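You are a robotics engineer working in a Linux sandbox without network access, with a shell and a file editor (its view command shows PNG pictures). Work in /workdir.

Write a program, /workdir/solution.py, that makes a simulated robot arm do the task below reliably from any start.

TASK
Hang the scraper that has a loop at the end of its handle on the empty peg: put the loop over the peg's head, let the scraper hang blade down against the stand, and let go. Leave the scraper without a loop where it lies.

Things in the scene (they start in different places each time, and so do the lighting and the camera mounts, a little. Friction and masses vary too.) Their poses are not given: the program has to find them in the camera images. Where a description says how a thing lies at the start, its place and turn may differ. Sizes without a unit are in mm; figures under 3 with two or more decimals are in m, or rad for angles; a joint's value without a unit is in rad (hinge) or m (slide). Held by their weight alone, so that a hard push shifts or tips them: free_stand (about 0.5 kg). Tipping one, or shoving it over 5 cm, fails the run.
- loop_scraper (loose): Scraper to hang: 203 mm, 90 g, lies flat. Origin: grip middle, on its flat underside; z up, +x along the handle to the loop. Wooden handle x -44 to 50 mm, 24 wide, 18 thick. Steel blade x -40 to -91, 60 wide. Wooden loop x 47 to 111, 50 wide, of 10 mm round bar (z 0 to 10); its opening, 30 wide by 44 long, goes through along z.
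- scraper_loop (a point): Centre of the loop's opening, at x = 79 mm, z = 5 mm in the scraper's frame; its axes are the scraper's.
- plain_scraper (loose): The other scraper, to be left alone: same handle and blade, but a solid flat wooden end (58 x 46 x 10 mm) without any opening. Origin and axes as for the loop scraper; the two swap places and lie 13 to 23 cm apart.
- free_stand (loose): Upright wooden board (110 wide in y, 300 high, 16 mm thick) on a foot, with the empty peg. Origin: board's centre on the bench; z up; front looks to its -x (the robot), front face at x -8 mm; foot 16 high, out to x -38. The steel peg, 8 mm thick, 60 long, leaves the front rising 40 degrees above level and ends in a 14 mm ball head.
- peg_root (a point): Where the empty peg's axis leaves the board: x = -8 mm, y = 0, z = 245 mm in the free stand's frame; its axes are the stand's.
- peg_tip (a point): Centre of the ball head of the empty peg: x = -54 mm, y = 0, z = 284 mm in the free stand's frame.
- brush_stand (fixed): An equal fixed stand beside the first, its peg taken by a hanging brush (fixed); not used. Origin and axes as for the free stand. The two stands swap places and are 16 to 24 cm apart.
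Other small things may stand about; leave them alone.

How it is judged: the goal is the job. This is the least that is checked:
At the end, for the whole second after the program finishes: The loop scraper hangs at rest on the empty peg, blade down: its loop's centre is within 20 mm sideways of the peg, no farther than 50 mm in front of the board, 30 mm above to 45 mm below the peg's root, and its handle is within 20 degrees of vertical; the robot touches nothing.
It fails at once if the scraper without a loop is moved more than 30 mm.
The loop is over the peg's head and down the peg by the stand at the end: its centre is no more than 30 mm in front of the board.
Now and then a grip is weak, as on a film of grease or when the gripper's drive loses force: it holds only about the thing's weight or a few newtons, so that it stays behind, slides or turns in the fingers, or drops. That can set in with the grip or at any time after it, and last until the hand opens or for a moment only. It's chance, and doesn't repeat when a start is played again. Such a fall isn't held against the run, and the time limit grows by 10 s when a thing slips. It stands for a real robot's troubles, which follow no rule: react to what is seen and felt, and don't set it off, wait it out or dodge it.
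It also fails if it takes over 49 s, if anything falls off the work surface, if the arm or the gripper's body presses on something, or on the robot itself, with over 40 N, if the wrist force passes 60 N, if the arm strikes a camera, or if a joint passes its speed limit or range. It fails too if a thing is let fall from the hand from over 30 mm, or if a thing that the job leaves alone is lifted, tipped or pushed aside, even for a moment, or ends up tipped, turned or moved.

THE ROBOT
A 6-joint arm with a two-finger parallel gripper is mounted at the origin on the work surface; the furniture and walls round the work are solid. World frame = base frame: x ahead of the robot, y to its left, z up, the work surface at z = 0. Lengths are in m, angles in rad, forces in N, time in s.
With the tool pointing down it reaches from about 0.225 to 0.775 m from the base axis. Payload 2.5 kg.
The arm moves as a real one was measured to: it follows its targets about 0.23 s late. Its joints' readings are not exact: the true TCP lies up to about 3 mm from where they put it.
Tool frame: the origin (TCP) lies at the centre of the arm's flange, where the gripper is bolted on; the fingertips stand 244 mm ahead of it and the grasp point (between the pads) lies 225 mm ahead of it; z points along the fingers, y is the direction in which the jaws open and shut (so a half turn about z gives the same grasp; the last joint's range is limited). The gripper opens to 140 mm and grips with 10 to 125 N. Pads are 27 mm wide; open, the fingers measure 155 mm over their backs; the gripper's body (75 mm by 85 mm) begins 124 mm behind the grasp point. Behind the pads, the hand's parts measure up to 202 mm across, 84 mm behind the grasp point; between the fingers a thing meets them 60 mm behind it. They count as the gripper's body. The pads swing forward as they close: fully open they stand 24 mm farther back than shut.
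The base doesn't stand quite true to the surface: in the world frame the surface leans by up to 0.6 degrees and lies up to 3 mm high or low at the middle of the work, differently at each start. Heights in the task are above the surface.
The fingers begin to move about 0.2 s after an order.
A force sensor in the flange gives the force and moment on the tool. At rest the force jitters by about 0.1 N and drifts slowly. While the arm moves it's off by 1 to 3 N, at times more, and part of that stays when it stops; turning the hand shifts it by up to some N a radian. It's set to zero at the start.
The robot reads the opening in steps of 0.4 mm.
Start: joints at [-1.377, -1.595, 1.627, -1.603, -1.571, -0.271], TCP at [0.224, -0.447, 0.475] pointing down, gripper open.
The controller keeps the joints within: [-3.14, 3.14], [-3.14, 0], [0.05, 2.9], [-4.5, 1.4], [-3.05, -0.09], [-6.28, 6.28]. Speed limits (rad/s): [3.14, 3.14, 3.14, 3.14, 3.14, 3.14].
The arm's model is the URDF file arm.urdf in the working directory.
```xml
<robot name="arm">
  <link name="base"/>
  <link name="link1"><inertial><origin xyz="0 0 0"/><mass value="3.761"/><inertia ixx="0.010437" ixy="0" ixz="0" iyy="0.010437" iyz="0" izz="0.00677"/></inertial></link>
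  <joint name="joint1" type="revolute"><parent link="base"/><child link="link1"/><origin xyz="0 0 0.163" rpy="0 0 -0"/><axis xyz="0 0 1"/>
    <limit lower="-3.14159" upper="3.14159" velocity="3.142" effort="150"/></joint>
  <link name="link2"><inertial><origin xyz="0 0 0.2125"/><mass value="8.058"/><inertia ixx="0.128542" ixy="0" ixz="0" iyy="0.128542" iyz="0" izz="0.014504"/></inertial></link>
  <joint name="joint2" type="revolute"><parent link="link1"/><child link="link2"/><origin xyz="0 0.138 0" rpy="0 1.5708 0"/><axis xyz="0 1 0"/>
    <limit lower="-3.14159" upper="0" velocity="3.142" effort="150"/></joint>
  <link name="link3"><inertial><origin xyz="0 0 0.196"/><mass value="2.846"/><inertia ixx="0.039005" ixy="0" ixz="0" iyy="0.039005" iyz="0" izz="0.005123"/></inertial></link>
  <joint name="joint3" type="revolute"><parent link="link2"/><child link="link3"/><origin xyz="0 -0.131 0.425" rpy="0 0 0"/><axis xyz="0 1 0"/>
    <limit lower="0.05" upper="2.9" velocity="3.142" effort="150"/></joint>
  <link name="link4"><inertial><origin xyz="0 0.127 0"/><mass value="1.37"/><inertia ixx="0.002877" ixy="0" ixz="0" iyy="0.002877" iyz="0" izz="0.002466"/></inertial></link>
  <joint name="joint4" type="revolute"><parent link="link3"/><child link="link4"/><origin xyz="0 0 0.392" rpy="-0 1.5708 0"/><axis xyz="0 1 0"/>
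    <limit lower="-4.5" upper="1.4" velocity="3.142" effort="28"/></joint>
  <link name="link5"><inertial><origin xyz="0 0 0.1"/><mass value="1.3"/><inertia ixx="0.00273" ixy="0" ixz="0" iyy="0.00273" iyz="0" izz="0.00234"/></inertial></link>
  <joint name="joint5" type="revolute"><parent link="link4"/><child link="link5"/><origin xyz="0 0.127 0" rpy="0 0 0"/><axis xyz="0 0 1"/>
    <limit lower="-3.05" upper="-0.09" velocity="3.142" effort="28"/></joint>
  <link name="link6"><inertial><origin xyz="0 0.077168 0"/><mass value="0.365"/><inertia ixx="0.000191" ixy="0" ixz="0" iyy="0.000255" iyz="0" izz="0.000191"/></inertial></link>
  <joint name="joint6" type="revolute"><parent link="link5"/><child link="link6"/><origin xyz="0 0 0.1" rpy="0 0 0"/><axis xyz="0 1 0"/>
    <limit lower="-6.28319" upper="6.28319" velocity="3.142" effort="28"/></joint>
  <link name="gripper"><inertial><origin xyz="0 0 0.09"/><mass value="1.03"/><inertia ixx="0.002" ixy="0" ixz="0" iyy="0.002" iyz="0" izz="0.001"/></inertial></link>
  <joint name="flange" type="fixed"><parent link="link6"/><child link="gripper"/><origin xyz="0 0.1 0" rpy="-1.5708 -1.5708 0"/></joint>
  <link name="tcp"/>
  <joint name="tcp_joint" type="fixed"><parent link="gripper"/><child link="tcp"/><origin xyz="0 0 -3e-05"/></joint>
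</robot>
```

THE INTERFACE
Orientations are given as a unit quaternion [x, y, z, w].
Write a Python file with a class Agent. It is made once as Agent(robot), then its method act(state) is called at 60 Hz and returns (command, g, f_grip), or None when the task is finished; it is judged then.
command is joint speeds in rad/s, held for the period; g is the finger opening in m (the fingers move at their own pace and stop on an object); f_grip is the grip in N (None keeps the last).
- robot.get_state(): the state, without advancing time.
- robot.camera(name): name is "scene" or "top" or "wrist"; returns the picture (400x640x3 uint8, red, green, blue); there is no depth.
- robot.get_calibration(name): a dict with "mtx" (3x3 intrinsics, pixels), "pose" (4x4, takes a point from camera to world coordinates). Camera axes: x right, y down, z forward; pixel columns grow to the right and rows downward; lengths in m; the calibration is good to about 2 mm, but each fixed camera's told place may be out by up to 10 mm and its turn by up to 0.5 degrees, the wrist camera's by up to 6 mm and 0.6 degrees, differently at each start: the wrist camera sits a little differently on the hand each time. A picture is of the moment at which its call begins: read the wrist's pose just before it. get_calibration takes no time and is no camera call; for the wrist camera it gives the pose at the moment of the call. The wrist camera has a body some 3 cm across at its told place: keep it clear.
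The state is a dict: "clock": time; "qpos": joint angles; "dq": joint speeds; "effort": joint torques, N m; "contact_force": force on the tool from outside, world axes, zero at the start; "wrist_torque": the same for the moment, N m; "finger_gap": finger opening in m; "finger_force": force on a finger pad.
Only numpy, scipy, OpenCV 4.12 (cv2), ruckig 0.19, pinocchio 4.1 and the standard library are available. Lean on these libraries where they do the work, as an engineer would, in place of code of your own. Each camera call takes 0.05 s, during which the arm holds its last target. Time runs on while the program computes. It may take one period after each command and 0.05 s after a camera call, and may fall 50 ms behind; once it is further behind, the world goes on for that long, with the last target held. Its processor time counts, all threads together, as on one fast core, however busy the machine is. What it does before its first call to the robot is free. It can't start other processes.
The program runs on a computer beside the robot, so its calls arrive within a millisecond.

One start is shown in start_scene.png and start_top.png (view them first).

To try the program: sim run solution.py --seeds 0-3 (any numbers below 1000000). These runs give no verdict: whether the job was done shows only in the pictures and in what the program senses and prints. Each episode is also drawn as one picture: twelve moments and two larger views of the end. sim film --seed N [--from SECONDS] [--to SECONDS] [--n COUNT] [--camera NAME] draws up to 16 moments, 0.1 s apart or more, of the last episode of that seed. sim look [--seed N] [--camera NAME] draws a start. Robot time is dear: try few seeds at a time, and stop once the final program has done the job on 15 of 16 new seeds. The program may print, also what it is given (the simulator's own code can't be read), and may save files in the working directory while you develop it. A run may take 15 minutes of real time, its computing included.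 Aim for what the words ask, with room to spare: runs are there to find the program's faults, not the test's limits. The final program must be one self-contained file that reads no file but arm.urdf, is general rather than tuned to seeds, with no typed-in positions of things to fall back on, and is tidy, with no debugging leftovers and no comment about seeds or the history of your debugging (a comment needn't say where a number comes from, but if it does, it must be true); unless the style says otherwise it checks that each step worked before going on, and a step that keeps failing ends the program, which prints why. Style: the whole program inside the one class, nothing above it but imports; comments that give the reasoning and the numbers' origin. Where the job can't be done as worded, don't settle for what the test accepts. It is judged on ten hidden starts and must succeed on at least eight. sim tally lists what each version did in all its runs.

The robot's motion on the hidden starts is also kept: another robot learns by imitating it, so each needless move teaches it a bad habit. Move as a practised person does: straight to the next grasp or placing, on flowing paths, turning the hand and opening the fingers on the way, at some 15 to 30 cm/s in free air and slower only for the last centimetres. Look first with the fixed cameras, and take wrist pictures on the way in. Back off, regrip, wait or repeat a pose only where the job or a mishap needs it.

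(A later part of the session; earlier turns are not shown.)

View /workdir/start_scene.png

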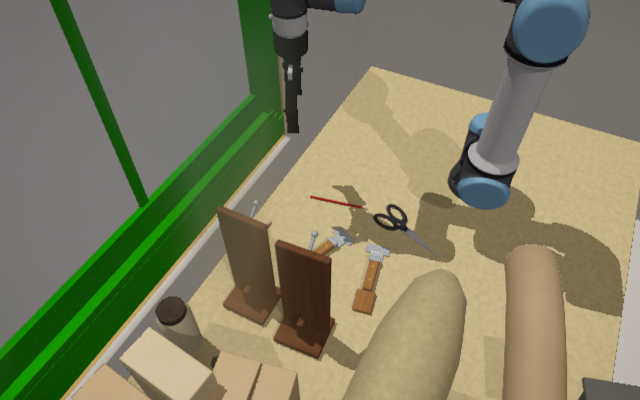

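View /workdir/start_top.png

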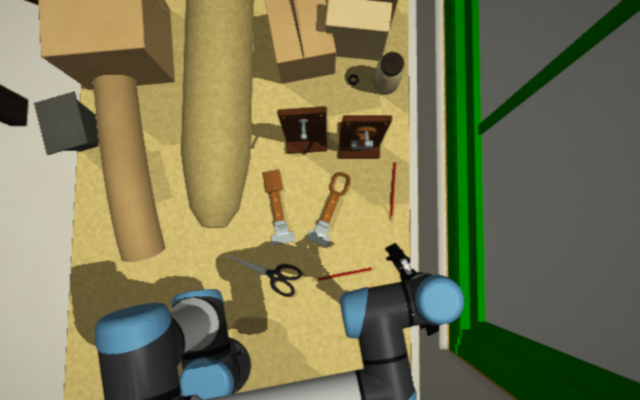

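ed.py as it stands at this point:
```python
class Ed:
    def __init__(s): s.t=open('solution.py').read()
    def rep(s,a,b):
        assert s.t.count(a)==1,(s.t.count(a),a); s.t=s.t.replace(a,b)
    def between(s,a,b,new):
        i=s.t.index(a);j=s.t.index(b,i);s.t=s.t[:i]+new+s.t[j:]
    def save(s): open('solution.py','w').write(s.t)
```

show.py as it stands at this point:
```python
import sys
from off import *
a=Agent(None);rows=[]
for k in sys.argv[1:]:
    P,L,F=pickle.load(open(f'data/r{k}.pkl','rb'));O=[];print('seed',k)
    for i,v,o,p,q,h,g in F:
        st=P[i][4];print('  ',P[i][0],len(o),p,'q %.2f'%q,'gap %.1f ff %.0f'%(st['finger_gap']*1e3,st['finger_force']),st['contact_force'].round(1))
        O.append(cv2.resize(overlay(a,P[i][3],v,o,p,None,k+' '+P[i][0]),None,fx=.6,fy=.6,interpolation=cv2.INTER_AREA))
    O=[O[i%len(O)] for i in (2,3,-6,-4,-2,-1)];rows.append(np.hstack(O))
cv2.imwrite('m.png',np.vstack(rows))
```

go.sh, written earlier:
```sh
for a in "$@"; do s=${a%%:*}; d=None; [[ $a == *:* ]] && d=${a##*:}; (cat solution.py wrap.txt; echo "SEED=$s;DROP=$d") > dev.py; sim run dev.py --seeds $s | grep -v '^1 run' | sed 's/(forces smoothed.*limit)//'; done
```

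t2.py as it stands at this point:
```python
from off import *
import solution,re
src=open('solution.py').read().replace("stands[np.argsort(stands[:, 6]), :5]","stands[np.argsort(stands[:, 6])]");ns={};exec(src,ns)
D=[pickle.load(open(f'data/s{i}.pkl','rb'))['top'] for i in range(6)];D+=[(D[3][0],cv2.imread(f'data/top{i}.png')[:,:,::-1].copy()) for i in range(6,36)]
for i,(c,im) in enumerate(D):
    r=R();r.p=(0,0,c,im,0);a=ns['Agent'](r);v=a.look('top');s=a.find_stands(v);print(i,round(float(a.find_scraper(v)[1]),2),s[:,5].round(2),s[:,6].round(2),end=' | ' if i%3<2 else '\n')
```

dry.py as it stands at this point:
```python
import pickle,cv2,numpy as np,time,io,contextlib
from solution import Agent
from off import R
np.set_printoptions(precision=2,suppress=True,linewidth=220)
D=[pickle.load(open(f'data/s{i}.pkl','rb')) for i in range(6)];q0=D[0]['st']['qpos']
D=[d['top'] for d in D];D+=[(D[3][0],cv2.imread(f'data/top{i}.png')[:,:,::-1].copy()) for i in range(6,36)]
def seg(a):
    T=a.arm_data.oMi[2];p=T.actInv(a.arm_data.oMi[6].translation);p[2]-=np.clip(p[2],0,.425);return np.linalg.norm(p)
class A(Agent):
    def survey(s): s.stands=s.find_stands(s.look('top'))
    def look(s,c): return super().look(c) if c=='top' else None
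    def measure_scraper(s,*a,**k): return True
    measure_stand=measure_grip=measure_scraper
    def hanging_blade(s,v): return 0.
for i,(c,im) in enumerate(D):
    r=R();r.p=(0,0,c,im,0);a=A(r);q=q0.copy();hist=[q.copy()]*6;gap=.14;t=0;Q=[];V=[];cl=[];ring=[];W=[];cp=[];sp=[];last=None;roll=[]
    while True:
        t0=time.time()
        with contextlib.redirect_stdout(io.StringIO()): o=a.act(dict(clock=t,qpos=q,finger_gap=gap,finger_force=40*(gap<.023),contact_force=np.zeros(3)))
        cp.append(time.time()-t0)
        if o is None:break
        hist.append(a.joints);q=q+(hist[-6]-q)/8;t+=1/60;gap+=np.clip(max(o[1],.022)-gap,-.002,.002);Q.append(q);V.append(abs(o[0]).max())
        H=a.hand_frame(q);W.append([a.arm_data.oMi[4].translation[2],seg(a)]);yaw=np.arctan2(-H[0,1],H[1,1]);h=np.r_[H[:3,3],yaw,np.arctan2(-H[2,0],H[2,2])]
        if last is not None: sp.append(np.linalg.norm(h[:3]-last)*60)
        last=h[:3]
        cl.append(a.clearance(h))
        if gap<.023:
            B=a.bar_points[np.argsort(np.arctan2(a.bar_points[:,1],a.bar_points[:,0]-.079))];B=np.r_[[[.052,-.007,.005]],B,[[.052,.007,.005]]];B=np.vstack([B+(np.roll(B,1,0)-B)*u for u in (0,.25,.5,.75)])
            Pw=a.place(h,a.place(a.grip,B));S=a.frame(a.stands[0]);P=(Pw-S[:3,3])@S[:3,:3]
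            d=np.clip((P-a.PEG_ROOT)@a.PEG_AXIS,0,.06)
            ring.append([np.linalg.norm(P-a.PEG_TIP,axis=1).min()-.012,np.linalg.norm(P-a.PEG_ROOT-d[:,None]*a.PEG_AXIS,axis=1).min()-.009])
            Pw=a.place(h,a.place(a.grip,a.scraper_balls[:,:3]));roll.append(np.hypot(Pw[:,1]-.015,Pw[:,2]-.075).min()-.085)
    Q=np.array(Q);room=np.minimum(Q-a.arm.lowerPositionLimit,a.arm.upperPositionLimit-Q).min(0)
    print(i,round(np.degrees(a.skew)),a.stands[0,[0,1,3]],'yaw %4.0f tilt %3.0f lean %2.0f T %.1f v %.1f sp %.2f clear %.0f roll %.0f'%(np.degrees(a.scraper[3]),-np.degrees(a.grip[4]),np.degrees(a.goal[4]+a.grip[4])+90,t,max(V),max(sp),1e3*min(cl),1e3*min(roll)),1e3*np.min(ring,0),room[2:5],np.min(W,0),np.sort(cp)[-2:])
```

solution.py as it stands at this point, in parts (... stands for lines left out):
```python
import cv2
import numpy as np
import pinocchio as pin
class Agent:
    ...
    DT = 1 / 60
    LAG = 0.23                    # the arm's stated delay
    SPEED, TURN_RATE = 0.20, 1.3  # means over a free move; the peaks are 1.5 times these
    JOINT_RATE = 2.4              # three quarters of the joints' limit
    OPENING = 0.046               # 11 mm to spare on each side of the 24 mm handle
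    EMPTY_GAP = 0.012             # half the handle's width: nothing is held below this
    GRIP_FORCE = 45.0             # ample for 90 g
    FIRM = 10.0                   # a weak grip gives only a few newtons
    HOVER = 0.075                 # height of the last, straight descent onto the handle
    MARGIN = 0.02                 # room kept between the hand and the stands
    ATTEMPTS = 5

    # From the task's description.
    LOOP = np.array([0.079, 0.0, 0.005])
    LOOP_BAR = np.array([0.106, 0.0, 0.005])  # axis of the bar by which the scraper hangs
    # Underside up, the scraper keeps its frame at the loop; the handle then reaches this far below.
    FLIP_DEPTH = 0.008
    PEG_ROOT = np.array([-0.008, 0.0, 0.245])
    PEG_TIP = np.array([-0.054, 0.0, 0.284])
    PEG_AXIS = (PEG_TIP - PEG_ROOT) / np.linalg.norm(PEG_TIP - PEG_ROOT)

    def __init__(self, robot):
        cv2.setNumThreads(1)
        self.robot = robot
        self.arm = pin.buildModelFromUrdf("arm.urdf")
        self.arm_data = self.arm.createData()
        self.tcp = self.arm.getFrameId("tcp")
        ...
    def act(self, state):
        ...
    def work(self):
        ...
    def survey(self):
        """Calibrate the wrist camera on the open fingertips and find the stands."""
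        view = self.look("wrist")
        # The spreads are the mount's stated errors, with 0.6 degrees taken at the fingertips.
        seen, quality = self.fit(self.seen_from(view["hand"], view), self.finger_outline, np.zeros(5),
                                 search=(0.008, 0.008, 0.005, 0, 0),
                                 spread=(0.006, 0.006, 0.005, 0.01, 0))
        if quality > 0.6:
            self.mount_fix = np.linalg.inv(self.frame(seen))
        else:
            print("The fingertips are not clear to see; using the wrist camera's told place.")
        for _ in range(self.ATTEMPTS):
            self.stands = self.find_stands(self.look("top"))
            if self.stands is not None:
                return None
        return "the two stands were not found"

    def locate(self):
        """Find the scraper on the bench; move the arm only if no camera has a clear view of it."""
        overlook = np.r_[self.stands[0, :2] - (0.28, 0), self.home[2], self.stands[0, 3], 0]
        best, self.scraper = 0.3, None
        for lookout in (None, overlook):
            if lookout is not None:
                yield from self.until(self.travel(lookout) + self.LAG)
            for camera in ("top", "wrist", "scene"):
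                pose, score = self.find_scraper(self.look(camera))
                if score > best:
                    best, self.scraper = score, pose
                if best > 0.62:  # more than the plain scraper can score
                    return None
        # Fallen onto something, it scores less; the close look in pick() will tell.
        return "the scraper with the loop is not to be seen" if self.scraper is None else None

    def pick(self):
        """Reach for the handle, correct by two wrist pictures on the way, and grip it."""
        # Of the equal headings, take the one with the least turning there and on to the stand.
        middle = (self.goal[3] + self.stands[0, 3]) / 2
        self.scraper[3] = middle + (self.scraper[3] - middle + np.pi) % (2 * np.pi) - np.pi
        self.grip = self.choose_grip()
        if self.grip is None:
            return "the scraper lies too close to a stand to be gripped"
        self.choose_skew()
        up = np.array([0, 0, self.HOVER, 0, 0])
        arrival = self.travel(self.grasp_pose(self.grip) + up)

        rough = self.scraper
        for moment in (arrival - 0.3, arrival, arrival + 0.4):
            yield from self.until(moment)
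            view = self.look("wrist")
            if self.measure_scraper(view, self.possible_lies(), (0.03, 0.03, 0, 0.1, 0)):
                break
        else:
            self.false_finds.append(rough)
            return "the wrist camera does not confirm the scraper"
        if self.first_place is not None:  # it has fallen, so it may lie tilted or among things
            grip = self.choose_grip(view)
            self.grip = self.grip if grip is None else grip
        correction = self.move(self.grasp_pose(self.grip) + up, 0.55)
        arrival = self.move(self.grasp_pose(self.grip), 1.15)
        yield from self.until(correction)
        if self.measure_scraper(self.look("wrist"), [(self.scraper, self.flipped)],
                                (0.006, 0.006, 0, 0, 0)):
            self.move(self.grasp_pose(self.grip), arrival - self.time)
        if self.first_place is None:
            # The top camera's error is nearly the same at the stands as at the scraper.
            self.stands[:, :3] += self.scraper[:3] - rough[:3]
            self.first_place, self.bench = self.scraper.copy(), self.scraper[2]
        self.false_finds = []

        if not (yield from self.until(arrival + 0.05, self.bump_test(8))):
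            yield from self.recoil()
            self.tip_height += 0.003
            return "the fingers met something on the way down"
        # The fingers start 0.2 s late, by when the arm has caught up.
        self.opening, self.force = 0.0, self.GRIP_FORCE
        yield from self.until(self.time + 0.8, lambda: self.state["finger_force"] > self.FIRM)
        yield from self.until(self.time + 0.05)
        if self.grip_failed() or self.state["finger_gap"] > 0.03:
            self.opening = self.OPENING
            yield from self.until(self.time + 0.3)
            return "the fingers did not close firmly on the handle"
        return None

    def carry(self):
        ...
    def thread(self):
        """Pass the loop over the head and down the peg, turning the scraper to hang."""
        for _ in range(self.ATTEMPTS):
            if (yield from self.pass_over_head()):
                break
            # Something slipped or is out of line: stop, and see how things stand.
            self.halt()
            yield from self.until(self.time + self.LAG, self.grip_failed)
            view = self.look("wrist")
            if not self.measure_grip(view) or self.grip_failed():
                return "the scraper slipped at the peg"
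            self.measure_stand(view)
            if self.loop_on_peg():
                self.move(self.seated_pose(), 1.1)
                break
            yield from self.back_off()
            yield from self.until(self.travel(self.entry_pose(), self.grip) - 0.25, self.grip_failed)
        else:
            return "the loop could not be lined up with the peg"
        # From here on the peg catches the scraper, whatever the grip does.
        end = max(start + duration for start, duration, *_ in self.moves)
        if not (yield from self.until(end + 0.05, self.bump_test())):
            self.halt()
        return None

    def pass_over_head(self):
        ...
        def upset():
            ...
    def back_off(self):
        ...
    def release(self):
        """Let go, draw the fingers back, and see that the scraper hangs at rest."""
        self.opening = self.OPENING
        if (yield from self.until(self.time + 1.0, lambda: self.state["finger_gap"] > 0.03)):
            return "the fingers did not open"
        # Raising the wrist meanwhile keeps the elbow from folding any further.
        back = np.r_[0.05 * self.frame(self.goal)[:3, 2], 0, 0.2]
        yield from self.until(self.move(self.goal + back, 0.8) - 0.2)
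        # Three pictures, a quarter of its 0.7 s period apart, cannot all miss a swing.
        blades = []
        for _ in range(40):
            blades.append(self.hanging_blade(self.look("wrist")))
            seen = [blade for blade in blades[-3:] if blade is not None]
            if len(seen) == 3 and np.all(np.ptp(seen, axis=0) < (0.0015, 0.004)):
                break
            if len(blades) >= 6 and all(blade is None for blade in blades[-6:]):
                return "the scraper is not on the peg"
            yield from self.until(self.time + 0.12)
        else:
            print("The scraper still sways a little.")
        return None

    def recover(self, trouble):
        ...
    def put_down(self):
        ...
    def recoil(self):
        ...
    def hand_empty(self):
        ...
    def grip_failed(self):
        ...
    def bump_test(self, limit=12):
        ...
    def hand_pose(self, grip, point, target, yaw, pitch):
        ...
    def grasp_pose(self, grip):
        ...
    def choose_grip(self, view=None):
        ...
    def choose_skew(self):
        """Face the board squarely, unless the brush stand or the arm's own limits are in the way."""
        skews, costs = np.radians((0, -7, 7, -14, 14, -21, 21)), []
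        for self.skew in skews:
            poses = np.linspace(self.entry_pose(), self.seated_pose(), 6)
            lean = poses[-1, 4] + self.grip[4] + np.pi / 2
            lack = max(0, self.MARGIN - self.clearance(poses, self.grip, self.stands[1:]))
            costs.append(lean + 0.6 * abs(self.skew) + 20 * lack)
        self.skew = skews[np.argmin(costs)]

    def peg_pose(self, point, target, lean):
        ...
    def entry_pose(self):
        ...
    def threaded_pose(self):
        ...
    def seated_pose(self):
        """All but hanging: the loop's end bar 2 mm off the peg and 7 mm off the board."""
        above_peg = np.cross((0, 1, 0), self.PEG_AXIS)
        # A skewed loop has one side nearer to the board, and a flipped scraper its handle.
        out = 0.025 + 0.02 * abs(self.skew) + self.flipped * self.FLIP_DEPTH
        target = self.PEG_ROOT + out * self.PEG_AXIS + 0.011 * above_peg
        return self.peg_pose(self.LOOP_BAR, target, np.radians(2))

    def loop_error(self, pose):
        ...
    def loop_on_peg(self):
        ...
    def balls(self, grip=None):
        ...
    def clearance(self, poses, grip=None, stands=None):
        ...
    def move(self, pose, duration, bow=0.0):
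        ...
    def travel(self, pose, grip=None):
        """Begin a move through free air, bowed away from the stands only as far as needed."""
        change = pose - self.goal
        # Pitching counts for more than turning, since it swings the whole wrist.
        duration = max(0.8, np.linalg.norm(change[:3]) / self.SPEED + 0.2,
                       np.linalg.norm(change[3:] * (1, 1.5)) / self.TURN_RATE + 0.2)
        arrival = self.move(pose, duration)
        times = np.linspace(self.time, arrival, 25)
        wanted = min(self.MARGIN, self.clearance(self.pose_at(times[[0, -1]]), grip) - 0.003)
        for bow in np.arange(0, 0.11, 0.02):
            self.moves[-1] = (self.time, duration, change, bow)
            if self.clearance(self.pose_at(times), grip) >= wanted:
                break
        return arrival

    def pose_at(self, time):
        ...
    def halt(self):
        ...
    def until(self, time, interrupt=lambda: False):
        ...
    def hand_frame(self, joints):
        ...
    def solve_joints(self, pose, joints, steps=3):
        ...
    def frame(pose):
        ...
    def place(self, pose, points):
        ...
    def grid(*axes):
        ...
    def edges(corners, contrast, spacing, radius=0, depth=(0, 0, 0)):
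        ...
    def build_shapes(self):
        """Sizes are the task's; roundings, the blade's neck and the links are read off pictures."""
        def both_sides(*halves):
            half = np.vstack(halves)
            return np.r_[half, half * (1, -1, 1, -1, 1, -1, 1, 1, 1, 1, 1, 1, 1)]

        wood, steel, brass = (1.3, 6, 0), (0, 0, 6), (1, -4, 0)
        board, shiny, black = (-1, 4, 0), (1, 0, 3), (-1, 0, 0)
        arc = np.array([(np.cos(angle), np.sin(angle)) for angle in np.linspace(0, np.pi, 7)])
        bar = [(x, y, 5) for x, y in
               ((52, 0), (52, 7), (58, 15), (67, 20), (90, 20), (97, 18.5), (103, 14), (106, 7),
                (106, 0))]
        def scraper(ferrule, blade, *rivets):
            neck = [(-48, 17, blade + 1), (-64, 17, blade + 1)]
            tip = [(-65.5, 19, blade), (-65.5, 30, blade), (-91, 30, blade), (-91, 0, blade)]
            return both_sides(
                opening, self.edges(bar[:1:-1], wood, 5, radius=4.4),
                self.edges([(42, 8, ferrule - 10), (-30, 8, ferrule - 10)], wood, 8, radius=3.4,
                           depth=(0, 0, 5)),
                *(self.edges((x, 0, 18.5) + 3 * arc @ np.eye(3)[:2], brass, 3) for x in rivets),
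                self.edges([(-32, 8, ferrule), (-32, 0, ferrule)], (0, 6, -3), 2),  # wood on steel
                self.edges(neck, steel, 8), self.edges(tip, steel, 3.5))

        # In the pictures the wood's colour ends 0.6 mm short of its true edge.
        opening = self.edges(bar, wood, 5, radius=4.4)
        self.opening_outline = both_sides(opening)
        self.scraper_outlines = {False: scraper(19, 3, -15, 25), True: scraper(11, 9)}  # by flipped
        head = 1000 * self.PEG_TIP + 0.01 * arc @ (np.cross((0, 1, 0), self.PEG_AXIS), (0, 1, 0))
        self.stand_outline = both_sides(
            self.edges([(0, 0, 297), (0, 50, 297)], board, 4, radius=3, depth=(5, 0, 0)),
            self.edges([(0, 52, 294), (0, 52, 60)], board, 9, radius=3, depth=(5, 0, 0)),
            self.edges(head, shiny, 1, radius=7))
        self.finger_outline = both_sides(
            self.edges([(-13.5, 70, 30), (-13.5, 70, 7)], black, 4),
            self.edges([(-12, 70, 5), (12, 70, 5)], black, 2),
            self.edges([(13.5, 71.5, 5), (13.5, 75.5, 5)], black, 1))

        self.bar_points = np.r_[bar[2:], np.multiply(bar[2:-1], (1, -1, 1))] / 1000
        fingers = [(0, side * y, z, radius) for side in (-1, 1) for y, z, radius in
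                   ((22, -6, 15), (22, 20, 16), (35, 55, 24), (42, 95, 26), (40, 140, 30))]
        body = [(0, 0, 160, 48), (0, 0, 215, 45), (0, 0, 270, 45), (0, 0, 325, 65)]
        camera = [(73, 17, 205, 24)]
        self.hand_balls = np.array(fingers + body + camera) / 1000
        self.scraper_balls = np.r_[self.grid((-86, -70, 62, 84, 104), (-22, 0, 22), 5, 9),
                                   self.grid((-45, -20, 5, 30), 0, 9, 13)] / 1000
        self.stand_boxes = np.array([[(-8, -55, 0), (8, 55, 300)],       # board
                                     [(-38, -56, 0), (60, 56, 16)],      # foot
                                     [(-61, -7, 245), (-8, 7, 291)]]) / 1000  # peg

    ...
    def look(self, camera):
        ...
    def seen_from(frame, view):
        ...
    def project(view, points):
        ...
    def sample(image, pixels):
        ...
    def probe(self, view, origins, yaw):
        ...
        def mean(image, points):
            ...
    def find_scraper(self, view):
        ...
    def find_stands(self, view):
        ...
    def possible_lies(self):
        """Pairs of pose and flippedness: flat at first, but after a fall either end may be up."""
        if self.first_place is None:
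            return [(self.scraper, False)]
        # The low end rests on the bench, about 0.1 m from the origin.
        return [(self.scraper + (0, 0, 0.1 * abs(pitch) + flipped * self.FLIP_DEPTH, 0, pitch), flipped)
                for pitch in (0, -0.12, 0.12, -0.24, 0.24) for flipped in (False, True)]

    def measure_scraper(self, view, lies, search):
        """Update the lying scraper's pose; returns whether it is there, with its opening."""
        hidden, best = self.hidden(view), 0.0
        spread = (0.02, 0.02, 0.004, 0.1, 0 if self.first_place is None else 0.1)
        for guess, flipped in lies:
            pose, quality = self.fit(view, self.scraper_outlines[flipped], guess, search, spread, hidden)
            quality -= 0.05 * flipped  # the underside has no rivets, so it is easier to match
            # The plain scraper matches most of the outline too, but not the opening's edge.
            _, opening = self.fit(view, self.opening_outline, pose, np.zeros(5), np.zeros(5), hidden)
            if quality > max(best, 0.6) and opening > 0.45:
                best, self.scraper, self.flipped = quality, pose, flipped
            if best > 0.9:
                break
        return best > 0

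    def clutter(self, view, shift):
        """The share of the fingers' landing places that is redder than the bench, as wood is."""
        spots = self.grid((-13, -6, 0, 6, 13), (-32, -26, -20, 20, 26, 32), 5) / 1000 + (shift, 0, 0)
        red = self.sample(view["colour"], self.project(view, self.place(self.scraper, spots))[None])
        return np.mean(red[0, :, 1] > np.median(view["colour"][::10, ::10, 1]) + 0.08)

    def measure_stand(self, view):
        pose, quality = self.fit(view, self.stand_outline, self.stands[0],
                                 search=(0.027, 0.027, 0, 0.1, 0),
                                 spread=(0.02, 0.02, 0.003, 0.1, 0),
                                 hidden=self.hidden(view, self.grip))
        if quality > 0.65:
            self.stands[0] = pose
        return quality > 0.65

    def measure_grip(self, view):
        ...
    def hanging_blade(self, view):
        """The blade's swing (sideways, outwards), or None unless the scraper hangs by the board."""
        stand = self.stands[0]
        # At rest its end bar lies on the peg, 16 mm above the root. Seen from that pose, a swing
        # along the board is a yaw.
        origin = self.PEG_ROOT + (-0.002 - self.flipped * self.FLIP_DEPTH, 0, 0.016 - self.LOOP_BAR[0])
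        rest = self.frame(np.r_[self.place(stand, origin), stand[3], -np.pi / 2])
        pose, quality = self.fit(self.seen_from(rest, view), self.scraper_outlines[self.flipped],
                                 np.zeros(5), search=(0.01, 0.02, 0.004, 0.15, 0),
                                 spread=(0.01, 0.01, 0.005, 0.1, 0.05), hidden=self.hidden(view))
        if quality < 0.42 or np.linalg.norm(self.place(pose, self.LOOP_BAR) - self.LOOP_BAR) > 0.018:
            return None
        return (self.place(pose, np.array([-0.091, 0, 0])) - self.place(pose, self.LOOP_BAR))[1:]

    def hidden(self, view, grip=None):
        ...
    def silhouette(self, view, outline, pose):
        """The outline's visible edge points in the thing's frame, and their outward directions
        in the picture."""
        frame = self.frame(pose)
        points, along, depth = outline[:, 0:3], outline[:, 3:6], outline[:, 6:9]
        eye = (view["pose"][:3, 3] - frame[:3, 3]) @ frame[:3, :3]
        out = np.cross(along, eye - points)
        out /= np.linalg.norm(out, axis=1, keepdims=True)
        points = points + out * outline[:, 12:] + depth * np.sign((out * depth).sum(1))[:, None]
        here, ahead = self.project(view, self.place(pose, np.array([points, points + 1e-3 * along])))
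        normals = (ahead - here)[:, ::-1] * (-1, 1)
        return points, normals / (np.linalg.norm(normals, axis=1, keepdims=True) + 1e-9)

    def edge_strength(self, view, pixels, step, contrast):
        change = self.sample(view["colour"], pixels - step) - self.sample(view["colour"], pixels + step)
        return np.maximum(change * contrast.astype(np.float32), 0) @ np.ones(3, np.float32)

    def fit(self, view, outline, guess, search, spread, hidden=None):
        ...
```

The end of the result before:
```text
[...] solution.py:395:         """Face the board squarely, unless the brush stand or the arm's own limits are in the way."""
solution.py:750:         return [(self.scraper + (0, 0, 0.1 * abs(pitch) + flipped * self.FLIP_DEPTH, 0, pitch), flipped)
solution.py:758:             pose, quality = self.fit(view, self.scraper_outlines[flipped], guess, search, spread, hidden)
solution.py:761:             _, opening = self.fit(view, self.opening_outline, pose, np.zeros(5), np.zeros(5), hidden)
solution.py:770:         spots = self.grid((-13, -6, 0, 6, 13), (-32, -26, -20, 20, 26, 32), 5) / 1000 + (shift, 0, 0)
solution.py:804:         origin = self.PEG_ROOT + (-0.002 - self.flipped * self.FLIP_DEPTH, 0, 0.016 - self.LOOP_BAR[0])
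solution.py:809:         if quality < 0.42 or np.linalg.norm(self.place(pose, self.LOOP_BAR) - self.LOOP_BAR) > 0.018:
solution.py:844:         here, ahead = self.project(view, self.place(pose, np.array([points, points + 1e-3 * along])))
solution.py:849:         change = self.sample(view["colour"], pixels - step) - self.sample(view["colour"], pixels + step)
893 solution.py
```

```bash
cd /workdir; python3 - <<'E'
from ed import Ed
e=Ed()
f="""    # Underside up, the scraper keeps its frame at the loop; the handle then reaches this far below.
    FLIP_DEPTH = 0.008
"""
e.rep(f,"");e.rep("np.linalg.norm(PEG_TIP - PEG_ROOT)\n","np.linalg.norm(PEG_TIP - PEG_ROOT)\n"+f)
e.between("        # The spreads are the mount's","        if quality > 0.6:",'''        # The spreads are the mount's stated errors: 6 mm and 0.6 degrees.
        seen, quality = self.fit(self.seen_from(view["hand"], view), self.finger_outline,
                                 np.zeros(5), search=(0.008, 0.008, 0.005, 0, 0),
                                 spread=(0.006, 0.006, 0.006, 0.01, 0))
''')
e.rep("# more than the plain scraper can score","# the plain scraper scores about 0.5")
e.between("            # Something slipped or is out","        else:\n            return \"the loop could not",'''            print(f"{self.state['clock']:.1f} s: a slip or a misalignment; stopping to look")
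            self.halt()
            yield from self.until(self.time + self.LAG, self.grip_failed)
            view = self.look("wrist")
            if not self.measure_grip(view):
                return "the scraper slipped at the peg"
            self.measure_stand(view)
            if self.loop_on_peg():
                self.move(self.seated_pose(), 1.1)
                break
            if self.grip_failed():
                return "the grip failed at the peg"
            yield from self.back_off()
            arrival = self.travel(self.entry_pose(), self.grip)
            yield from self.until(arrival - 0.25, self.grip_failed)
''')
e.rep("# Three pictures, a quarter of its 0.7 s period apart, cannot all miss a swing.","# A pendulum this long swings in about 0.7 s: three pictures 0.17 s apart would show it.")
e.rep("unless the brush stand or the arm's own limits are in the way","unless the brush stand or the arm's limits are in the way")
e.rep("            costs.append(lean","            # Skew costs less than lean, and 1 cm of lacking room as much as 0.2 rad of lean.\n            costs.append(lean")
e.rep("""        return [(self.scraper + (0, 0, 0.1 * abs(pitch) + flipped * self.FLIP_DEPTH, 0, pitch), flipped)
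                for pitch in (0, -0.12, 0.12, -0.24, 0.24) for flipped in (False, True)]""","""        return [(self.scraper + (0, 0, 0.1 * abs(pitch) + flip * self.FLIP_DEPTH, 0, pitch), flip)
                for pitch in (0, -0.12, 0.12, -0.24, 0.24) for flip in (False, True)]""")
e.rep("            pose, quality = self.fit(view, self.scraper_outlines[flipped], guess,","            outline = self.scraper_outlines[flipped]\n            pose, quality = self.fit(view, outline, guess,")
e.rep("pose, np.zeros(5), np.zeros(5), hidden)","pose, fixed, fixed, hidden)")
e.rep("hidden, best = self.hidden(view), 0.0","hidden, fixed, best = self.hidden(view), np.zeros(5), 0.0")
e.rep("spots = self.grid((-13, -6, 0, 6, 13), (-32, -26, -20, 20, 26, 32), 5) / 1000 + (shift, 0, 0)","along = 1000 * shift + np.linspace(-13, 13, 5)\n        spots = self.grid(along, (-32, -26, -20, 20, 26, 32), 5) / 1000")
e.rep("origin = self.PEG_ROOT + (-0.002 - self.flipped * self.FLIP_DEPTH, 0,","off_board = 0.002 + self.flipped * self.FLIP_DEPTH\n        origin = self.PEG_ROOT + (-off_board, 0,")
e.rep("        if quality < 0.42 or np.linalg.norm(self.place(pose, self.LOOP_BAR) - self.LOOP_BAR) > 0.018:","        bar, blade = self.place(pose, np.array([self.LOOP_BAR, (-0.091, 0, 0)]))\n        # Chance edges match up to about 0.3 of the outline.\n        if quality < 0.42 or np.linalg.norm(bar - self.LOOP_BAR) > 0.018:")
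e.rep("(self.place(pose, np.array([-0.091, 0, 0])) - self.place(pose, self.LOOP_BAR))[1:]","(blade - bar)[1:]")
e.rep("here, ahead = self.project(view, self.place(pose, np.array([points, points + 1e-3 * along])))","pairs = np.array([points, points + 1e-3 * along])\n        here, ahead = self.project(view, self.place(pose, pairs))")
e.rep("""        change = self.sample(view["colour"], pixels - step) - self.sample(view["colour"], pixels + step)
""","""        \"\"\"How well the colour changes, from a step outside to a step inside, as it should.\"\"\"
        change = (self.sample(view["colour"], pixels - step)
                  - self.sample(view["colour"], pixels + step))
""")
e.rep('''"""Sizes are the task's; roundings, the blade's neck and the links are read off pictures."""''','''"""Outlines for the pictures and rough bodies for keeping clear.

        The main sizes are the task's. The loop's corners, the rivets and the blade's steps were
        measured in wrist pictures; the hand's links, the wrist and the foot's back are estimates.
        """''')
e.save()
E
awk 'length>100' solution.py; python3 -m pyflakes solution.py 2>/dev/null; OMP_NUM_THREADS=1 python3 dry.py | wc -l; sim run solution.py --seeds 1000-1007 | sed 's/(forces smoothed.*limit)//'
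cat > ends.py <<'E'
import cv2,numpy as np,glob,sys,os
I=[]
for s in range(int(sys.argv[1]),int(sys.argv[2])+1):
    i=cv2.imread(max(glob.glob(f'pics/film_*_{s}.png'),key=os.path.getmtime))
    o=np.hstack([np.vstack([i[:225,:300],i[450:675,900:]]),i[675:,170:500],i[675:,720:1080]]);cv2.putText(o,str(s),(310,30),0,1,(0,0,255),2);I.append(o)
cv2.imwrite('m.png',np.vstack([np.hstack(I[k:k+2]) for k in range(0,len(I),2)]))
E
ls pics | grep _100
```

```text
36
seed 1000: ran (10.21 s, 0.12 s of it while the program computed)
  peaks : {'wrist_N': 11.82, 'joint_speed': 0.46}
  printed:
    The scraper hangs on the peg.
seed 1001: ran (10.42 s)
  peaks : {'wrist_N': 9.34, 'joint_speed': 0.45}
  printed:
    The scraper hangs on the peg.
seed 1002: ran (11.77 s, 0.15 s of it while the program computed)
  peaks : {'wrist_N': 8.0, 'joint_speed': 0.64}
  printed:
    The scraper hangs on the peg.
seed 1003: ran (12.98 s, 0.07 s of it while the program computed)
  peaks : {'wrist_N': 11.11, 'joint_speed': 0.44}
  printed:
    3.8 s: the grip did not hold
    The scraper hangs on the peg.
seed 1004: ran (10.3 s, 0.07 s of it while the program computed)
  peaks : {'wrist_N': 40.66, 'joint_speed': 0.42}
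  printed:
    The scraper hangs on the peg.
seed 1005: ran (11.13 s, 0.05 s of it while the program computed)
  peaks : {'wrist_N': 9.22, 'joint_speed': 0.52}
  printed:
    The scraper hangs on the peg.
seed 1006: ran (10.02 s, 0.07 s of it while the program computed)
  peaks : {'wrist_N': 12.46, 'joint_speed': 0.38}
  printed:
    The scraper hangs on the peg.
seed 1007: ran (9.9 s, 0.05 s of it while the program computed)
  peaks : {'wrist_N': 9.52, 'joint_speed': 0.39}
  printed:
    The scraper hangs on the peg.
seed 1000 drawn, picture: /workdir/pics/film_31_1000.png
seed 1001 drawn, picture: /workdir/pics/film_31_1001.png
seed 1002 drawn, picture: /workdir/pics/film_31_1002.png
seed 1003 drawn, picture: /workdir/pics/film_31_1003.png
seed 1004 drawn, picture: /workdir/pics/film_31_1004.png
seed 1005 drawn, picture: /workdir/pics/film_31_1005.png
seed 1006 drawn, picture: /workdir/pics/film_31_1006.png
seed 1007 drawn, picture: /workdir/pics/film_31_1007.png
8 run
film_31_1000.png
film_31_1001.png
film_31_1002.png
film_31_1003.png
film_31_1004.png
film_31_1005.png
film_31_1006.png
film_31_1007.png
```

```bash
cd /workdir; python3 ends.py 1000 1007; bash go.sh 1004; cp m.png m2.png; python3 show.py 1004 | cut -c1-100; python3 - <<'E'
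import pickle,numpy as np
np.set_printoptions(precision=4,suppress=True)
P,L,F=pickle.load(open('data/r1004.pkl','rb'))
i=np.argmax([np.linalg.norm(l[0]['contact_force']) for l in L])
for st,q,g,h in L[i-30:i+15:3]: print('%.2f %.3f %.1f %.0f'%(st['clock'],g,st['finger_gap']*1e3,st['finger_force']),st['contact_force'].round(1),st['wrist_torque'].round(2),h)
E
```

View /workdir/m2.png

```text
seed 1004: ran (10.29 s, 0.06 s of it while the program computed)
  peaks : {'wrist_N': 41.13, 'joint_speed': 0.42}
  printed:
    The scraper hangs on the peg.
seed 1004 drawn, picture: /workdir/pics/film_32_1004.png
seed 1004
   0.0 44 [-0.0028 -0.0011  0.0073  0.0058  0.    ] q 1.00 gap 140.0 ff 0 [0. 0. 0.]
   2.2 150 [ 0.4304 -0.1126 -0.003  -0.2474  0.    ] q 0.98 gap 45.9 ff 0 [ 0.8  1.9 -1.7]
   2.2 32 [ 0.4304 -0.1126 -0.003  -0.2474  0.    ] q 0.94 gap 45.9 ff 0 [ 0.8  1.9 -1.7]
   2.8 150 [ 0.4314 -0.1128 -0.0018 -0.2466  0.    ] q 0.97 gap 45.9 ff 0 [-0.   2.7  0.6]
   2.8 32 [ 0.4314 -0.1128 -0.0018 -0.2466  0.    ] q 0.91 gap 45.9 ff 0 [-0.   2.7  0.6]
   4.5 150 [ 0.0022 -0.     -0.0246  0.0009 -0.1729] q 0.97 gap 21.5 ff 45 [ 0.2  2.3 -2.7]
   5.7 150 [ 0.0027  0.0001 -0.024  -0.0001 -0.1728] q 0.87 gap 21.5 ff 45 [-0.1  1.9  0.4]
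   5.7 88 [ 0.6637 -0.192  -0.0037 -0.021   0.    ] q 0.94 gap 21.5 ff 45 [-0.1  1.9  0.4]
   6.1 150 [ 0.0025 -0.0002 -0.0242  0.0027 -0.1646] q 0.89 gap 21.5 ff 45 [0.5 1.9 1.1]
   6.1 88 [ 0.6637 -0.1921 -0.0033 -0.0145  0.    ] q 0.95 gap 21.5 ff 45 [0.5 1.9 1.1]
   6.9 150 [ 0.0028  0.     -0.0237  0.0008 -0.1797] q 0.81 gap 21.5 ff 45 [-0.9  2.8  1.4]
   6.9 88 [ 0.6641 -0.1918 -0.0029 -0.0269  0.    ] q 0.94 gap 21.5 ff 45 [-0.9  2.8  1.4]
   8.6 150 [ 0.002   0.0021  0.0012 -0.0632  0.0153] q 0.80 gap 45.9 ff 0 [0.7 1.  3.3]
   8.8 150 [ 0.0023  0.0024  0.0018 -0.0624  0.0132] q 0.83 gap 45.9 ff 0 [-0.3  1.1  2.2]
   8.9 150 [ 0.0021  0.0022  0.0014 -0.0643  0.0154] q 0.84 gap 45.9 ff 0 [0.1 1.6 1.6]
7.53 0.000 21.5 45 [-0.7  1.9  1.4] [ 0.78  2.   -0.  ] [ 0.6079 -0.1788  0.1711 -0.3925 -1.255 ]
7.58 0.000 21.5 45 [-0.7  1.5  1.4] [0.78 2.04 0.01] [ 0.6085 -0.1789  0.1704 -0.3931 -1.26  ]
7.62 0.000 21.5 45 [-0.5  2.3  1.3] [ 0.79  2.04 -0.  ] [ 0.6088 -0.1789  0.1701 -0.3934 -1.2624]
7.67 0.000 21.5 45 [-0.7  2.4  1.6] [0.79 2.05 0.01] [ 0.6088 -0.1789  0.1701 -0.3935 -1.2625]
7.72 0.046 21.5 45 [-1.3  2.4  1. ] [0.81 2.06 0.  ] [ 0.6088 -0.1789  0.1701 -0.3935 -1.2625]
7.78 0.046 21.5 45 [-0.8  2.7  0.7] [0.8  2.05 0.  ] [ 0.6088 -0.1789  0.1701 -0.3935 -1.2625]
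7.83 0.046 21.5 45 [-0.9  2.6  1. ] [0.81 2.06 0.01] [ 0.6088 -0.1789  0.1701 -0.3935 -1.2625]
7.88 0.046 21.5 45 [-1.3  1.8  1.4] [0.81 2.05 0.  ] [ 0.6088 -0.1789  0.1701 -0.3935 -1.2625]
7.92 0.046 21.5 45 [-0.9  2.1  1.9] [ 0.8   2.04 -0.  ] [ 0.6088 -0.1789  0.1701 -0.3935 -1.2625]
7.97 0.046 31.5 0 [-0.6  2.2  2.8] [0.67 1.72 0.  ] [ 0.6088 -0.1789  0.1701 -0.3935 -1.2623]
8.03 0.046 42.7 1 [23.2 56.3  2.1] [ 4.43  0.   14.4 ] [ 0.608  -0.1786  0.1704 -0.3935 -1.2586]
8.07 0.046 45.1 2 [15.9 40.1  1.9] [ 3.43  0.55 10.56] [ 0.6063 -0.1779  0.171  -0.3935 -1.251 ]
8.12 0.046 45.1 2 [20.1 36.8  2.8] [ 2.99  0.05 10.28] [ 0.6039 -0.1769  0.1718 -0.3935 -1.2401]
8.18 0.046 45.1 1 [13.7 38.4  2.3] [3.19 0.57 9.82] [ 0.6009 -0.1756  0.1728 -0.3935 -1.2265]
8.22 0.046 45.1 1 [16.2 35.2  1.4] [3.09 0.58 9.54] [ 0.5974 -0.1742  0.174  -0.3935 -1.2107]
```

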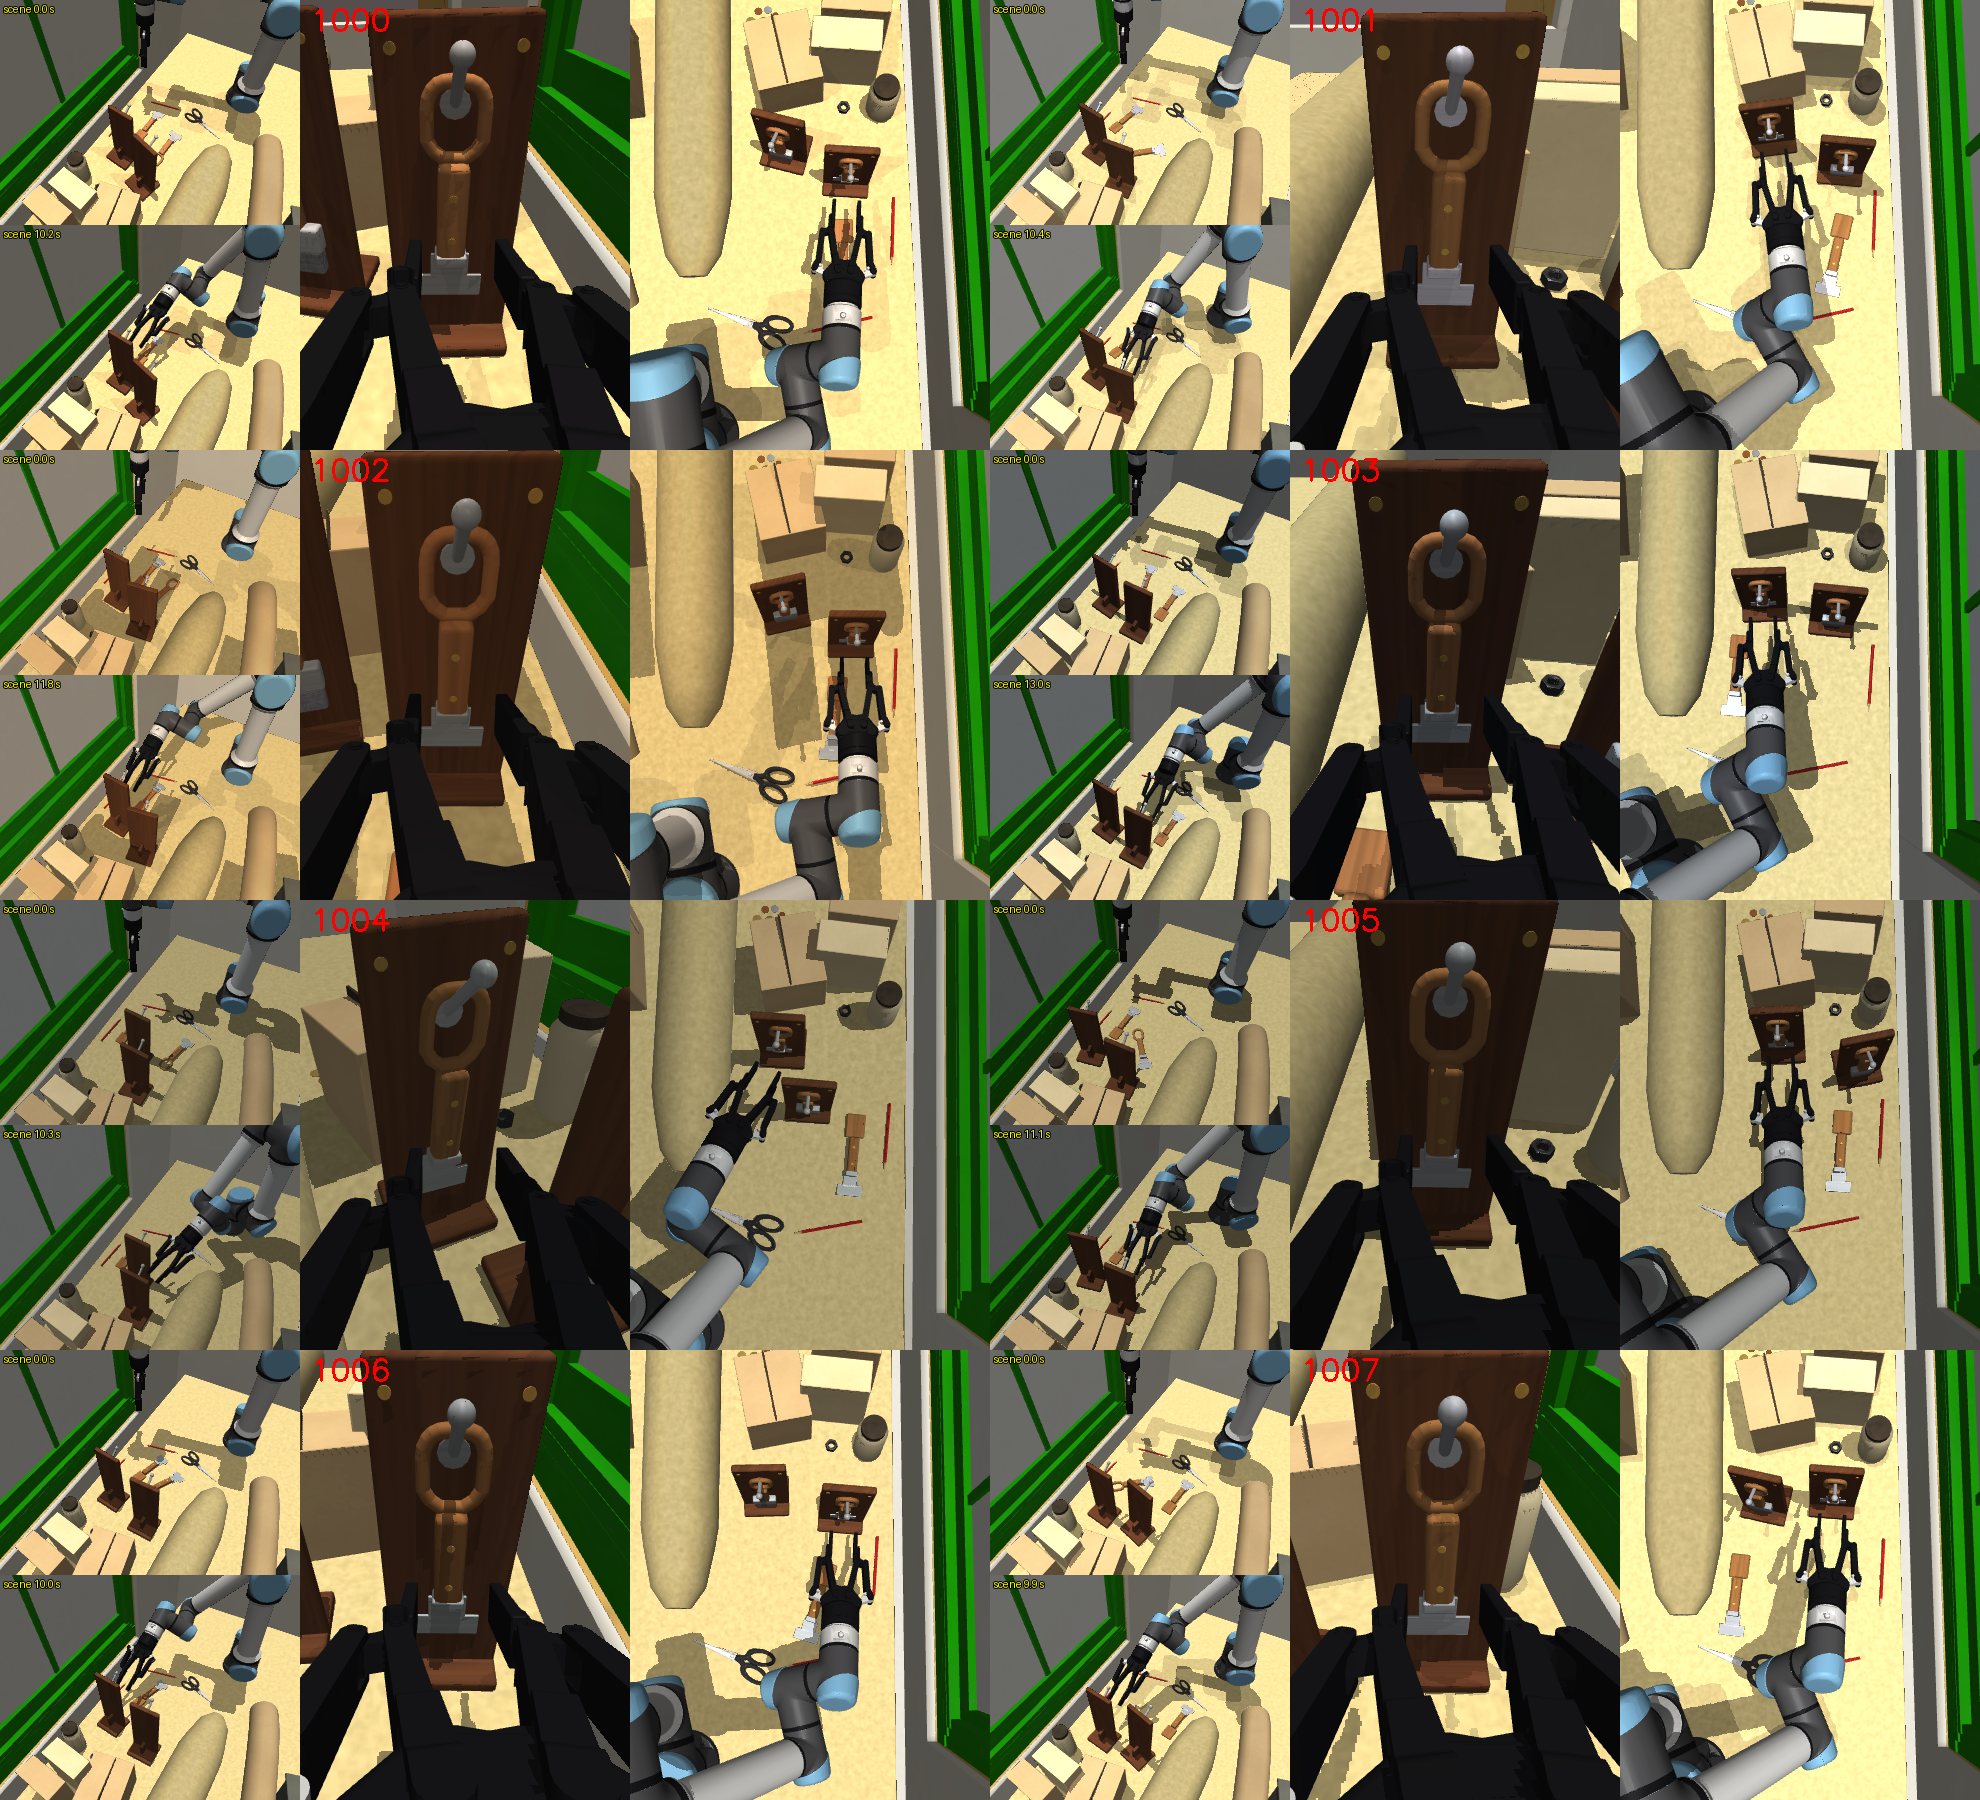

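```bash
cd /workdir; for s in $(seq 36 175); do f=$(sim look --seed $s --camera top | cut -d' ' -f2); cp $f data/top$s.png; done
python3 - <<'E'
from ed import Ed
e=Ed()
e.rep("np.radians((0, -7, 7, -14, 14, -21, 21))","np.radians(np.arange(-36, 37, 6))")
e.rep("0.025 + 0.02 * abs(self.skew)","0.025 + 0.028 * abs(self.skew)")
e.rep("1 cm of lacking room as much as 0.2 rad","1 cm of lacking room as much as 0.3 rad");e.rep("20 * lack","30 * lack")
e.rep("""        self.opening = self.OPENING
        if (yield from self.until(self.time + 1.0, lambda: self.state["finger_gap"] > 0.03)):""","""        self.opening = 0.035  # just past the handle's 30 mm diagonal: the other stand may be close
        if (yield from self.until(self.time + 1.0, lambda: self.state["finger_gap"] > 0.03)):""")
e.rep("np.arange(0, 0.11, 0.02)","np.arange(0, 0.17, 0.02)")
e.rep("            self.stands[0] = pose\n","            self.stands[1, :3] += pose[:3] - self.stands[0, :3]  # they share the top camera's error\n            self.stands[0] = pose\n")
e.rep("                                     [(-61, -7","                                     [(-35, -32, 60), (-8, 32, 270)],    # what hangs there\n                                     [(-61, -7") if 0 else None
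e.save()
s=open('dry.py').read()
s=s.replace("range(6,36)]","range(6,176)]\nP=pickle.load(open('data/r1004.pkl','rb'))[0][1];D.append((P[2],P[3]))")
s=s.replace("s.stands=s.find_stands(s.look('top'))","s.stands=s.find_stands(s.look('top'));return 'x' if s.stands is None else None")
s=s.replace("    Q=np.array(Q);","    if t<5: print(i,'FAIL',a.stands,a.scraper);continue\n    Q=np.array(Q);")
s=s.replace("cl.append(a.clearance(h))","cl.append(min(a.clearance(h),a.clearance(h,a.grip,a.stands[1:]) if gap<.023 else 1));WY=min(WY if t>.1 else 0,a.arm_data.oMi[6].translation[1])")
s=s.replace("    print(i,round","    if abs(a.skew)>.15 or min(cl)<.01 or min(room)<.1 or a.grip[4]>.1 or np.min(W,0)[1]<.17 or t>11: print(i,round(WY,2),a.stands[1,:2]-a.stands[0,:2],round")
s=s.replace("return super().look(c) if c=='top' else None","return super().look('top') if c=='top' or s.grip is None else None")
open('dry.py','w').write(s)
s=open('t2.py').read()
s=s.replace("range(6,36)]","range(6,176)]\nP=pickle.load(open('data/r1004.pkl','rb'))[0][1];D.append((P[2],P[3]))")
s=s[:s.index(";print(i,round")]+";sc=a.find_scraper(v)[1]\n    if s is None or sc<.85 or s[:,5].min()<.6 or np.ptp(s[:,6])<.17: print(i,sc,None if s is None else (s[:,5].round(2),s[:,6].round(2)))\n"
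open('t2.py','w').write(s)
E
OMP_NUM_THREADS=1 python3 t2.py > t2.out & OMP_NUM_THREADS=1 python3 dry.py; wait; cat t2.out
```

```text
10 -0.45 [ 0.04 -0.19] 12 [ 0.56 -0.17 -0.07] yaw -200 tilt  15 lean 13 T 9.6 v 2.0 sp 0.22 clear 15 roll 77 [7.09 3.43] [0.21 1.26 0.25] [0.22 0.26] [0.   0.25]
15 -0.45 [-0.14 -0.08] -24 [ 0.65 -0.23 -0.14] yaw -105 tilt  15 lean 15 T 7.6 v 1.4 sp 0.36 clear 4 roll 111 [6.78 3.22] [0.43 0.46 1.31] [0.19 0.25] [0.   0.16]
42 -0.45 [-0.16 -0.08] -36 [ 0.64 -0.27  0.  ] yaw   25 tilt  15 lean 19 T 7.6 v 2.4 sp 0.36 clear -6 roll 132 [5.44 2.23] [0.45 0.63 1.07] [0.22 0.27] [0.   0.15]
51 -0.45 [-0.13  0.1 ] 30 [ 0.67 -0.28 -0.07] yaw -180 tilt  15 lean 17 T 9.3 v 1.9 sp 0.23 clear 19 roll 194 [6.18 2.67] [0.84 2.1  0.28] [0.3  0.44] [0.   0.28]
53 -0.45 [-0.15  0.1 ] 12 [ 0.66 -0.29  0.14] yaw    5 tilt  15 lean 13 T 7.3 v 1.1 sp 0.25 clear 15 roll 210 [7.46 3.23] [0.82 1.87 0.22] [0.25 0.43] [0.   0.24]
65 -0.45 [-0.11  0.12] 12 [ 0.64 -0.33 -0.07] yaw   50 tilt   0 lean 26 T 7.7 v 1.9 sp 0.34 clear 21 roll 51 [7.13 2.97] [0.65 1.24 0.22] [0.2  0.36] [0.01 0.15]
76 -0.45 [-0.14 -0.08] -30 [ 0.65 -0.25  0.07] yaw   15 tilt  15 lean 17 T 7.6 v 2.4 sp 0.37 clear -9 roll 112 [6.08 2.78] [0.41 0.54 1.04] [0.2  0.25] [0.   0.14]
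88 -0.45 [0.1  0.16] 0 [ 0.52 -0.35  0.07] yaw   45 tilt  10 lean 19 T 7.8 v 1.2 sp 0.29 clear 9 roll 87 [7.56 3.11] [0.52 2.02 0.21] [0.27 0.37] [0.   0.24]
97 -0.45 [-0.05 -0.16] 0 [ 0.62 -0.18  0.14] yaw -115 tilt -10 lean 32 T 8.4 v 2.4 sp 0.26 clear 21 roll 99 [6.03 2.98] [0.25 0.6  0.19] [0.16 0.24] [0.  0.2]
100 -0.45 [-0.03 -0.15] 12 [ 0.57 -0.17 -0.14] yaw   35 tilt  15 lean 13 T 7.6 v 2.1 sp 0.26 clear 14 roll 72 [7.09 3.59] [0.2  0.84 0.33] [0.2  0.23] [0.  0.2]
108 -0.45 [-0.06 -0.21] 0 [ 0.65 -0.18 -0.14] yaw  -55 tilt -10 lean 36 T 8.1 v 1.6 sp 0.27 clear 16 roll 55 [7.06 2.95] [0.2  0.28 0.6 ] [0.17 0.19] [0.   0.16]
112 -0.45 [ 0.04 -0.15] 12 [ 0.57 -0.17 -0.14] yaw  -70 tilt  15 lean 13 T 8.1 v 2.1 sp 0.26 clear 14 roll 38 [7.08 3.54] [0.2  0.9  0.32] [0.2  0.23] [0.   0.26]
132 -0.45 [-0.17  0.01] 12 [ 0.66 -0.26  0.07] yaw   65 tilt  15 lean 13 T 7.9 v 1.4 sp 0.25 clear -26 roll 176 [7.4  3.41] [0.7  1.42 0.25] [0.22 0.38] [0.   0.25]
144 -0.45 [-0.06  0.15] 0 [ 0.58 -0.33 -0.14] yaw  -80 tilt -30 lean 52 T 8.0 v 2.4 sp 0.27 clear 7 roll 25 [5.65 3.03] [0.23 0.7  0.17] [0.18 0.24] [0.   0.21]
150 -0.45 [ 0.02 -0.17] 12 [ 0.56 -0.18 -0.07] yaw   85 tilt  10 lean 16 T 8.3 v 2.1 sp 0.25 clear 17 roll 86 [6.93 3.16] [0.2  1.27 0.19] [0.21 0.25] [0.   0.19]
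175 -0.45 [0.09 0.15] 0 [ 0.47 -0.34 -0.14] yaw  -75 tilt -15 lean 41 T 7.7 v 2.4 sp 0.25 clear 19 roll 147 [7.32 2.98] [0.28 1.91 0.19] [0.3  0.27] [0.  0.2]
176 -0.45 [-0.13 -0.06] -24 [ 0.65 -0.2  -0.07] yaw  -15 tilt  10 lean 20 T 8.0 v 1.4 sp 0.28 clear -2 roll 12 [6.77 2.93] [0.37 0.43 1.34] [0.19 0.24] [0.   0.18]
25 0.9614598 (array([0.65, 0.56]), array([-0.03,  0.19]))
41 0.983165 (array([0.48, 0.86]), array([0.1 , 0.22]))
42 0.9887143 (array([0.47, 0.72]), array([-0.01,  0.18]))
51 0.7210233 (array([0.92, 0.88]), array([-0.01,  0.64]))
60 0.99987584 (array([0.75, 0.56]), array([-0.01,  0.18]))
71 0.97120357 (array([0.76, 0.79]), array([0.02, 0.18]))
81 0.9704758 (array([0.78, 0.77]), array([-0.01,  0.16]))
86 0.9915235 (array([0.79, 0.82]), array([-0.02,  0.14]))
96 0.9795673 (array([0.63, 0.81]), array([0.07, 0.19]))
100 0.97743785 (array([0.75, 0.74]), array([0.01, 0.14]))
116 1.0 (array([0.56, 0.73]), array([-0.02,  0.23]))
122 0.9829872 (array([0.69, 0.78]), array([-0.01,  0.14]))
144 0.9917651 (array([0.87, 0.82]), array([-0.01,  0.12]))
146 0.99966216 (array([0.54, 0.7 ]), array([0.  , 0.18]))
159 0.99428225 (array([1.1 , 0.59]), array([-0.02,  0.3 ]))
```

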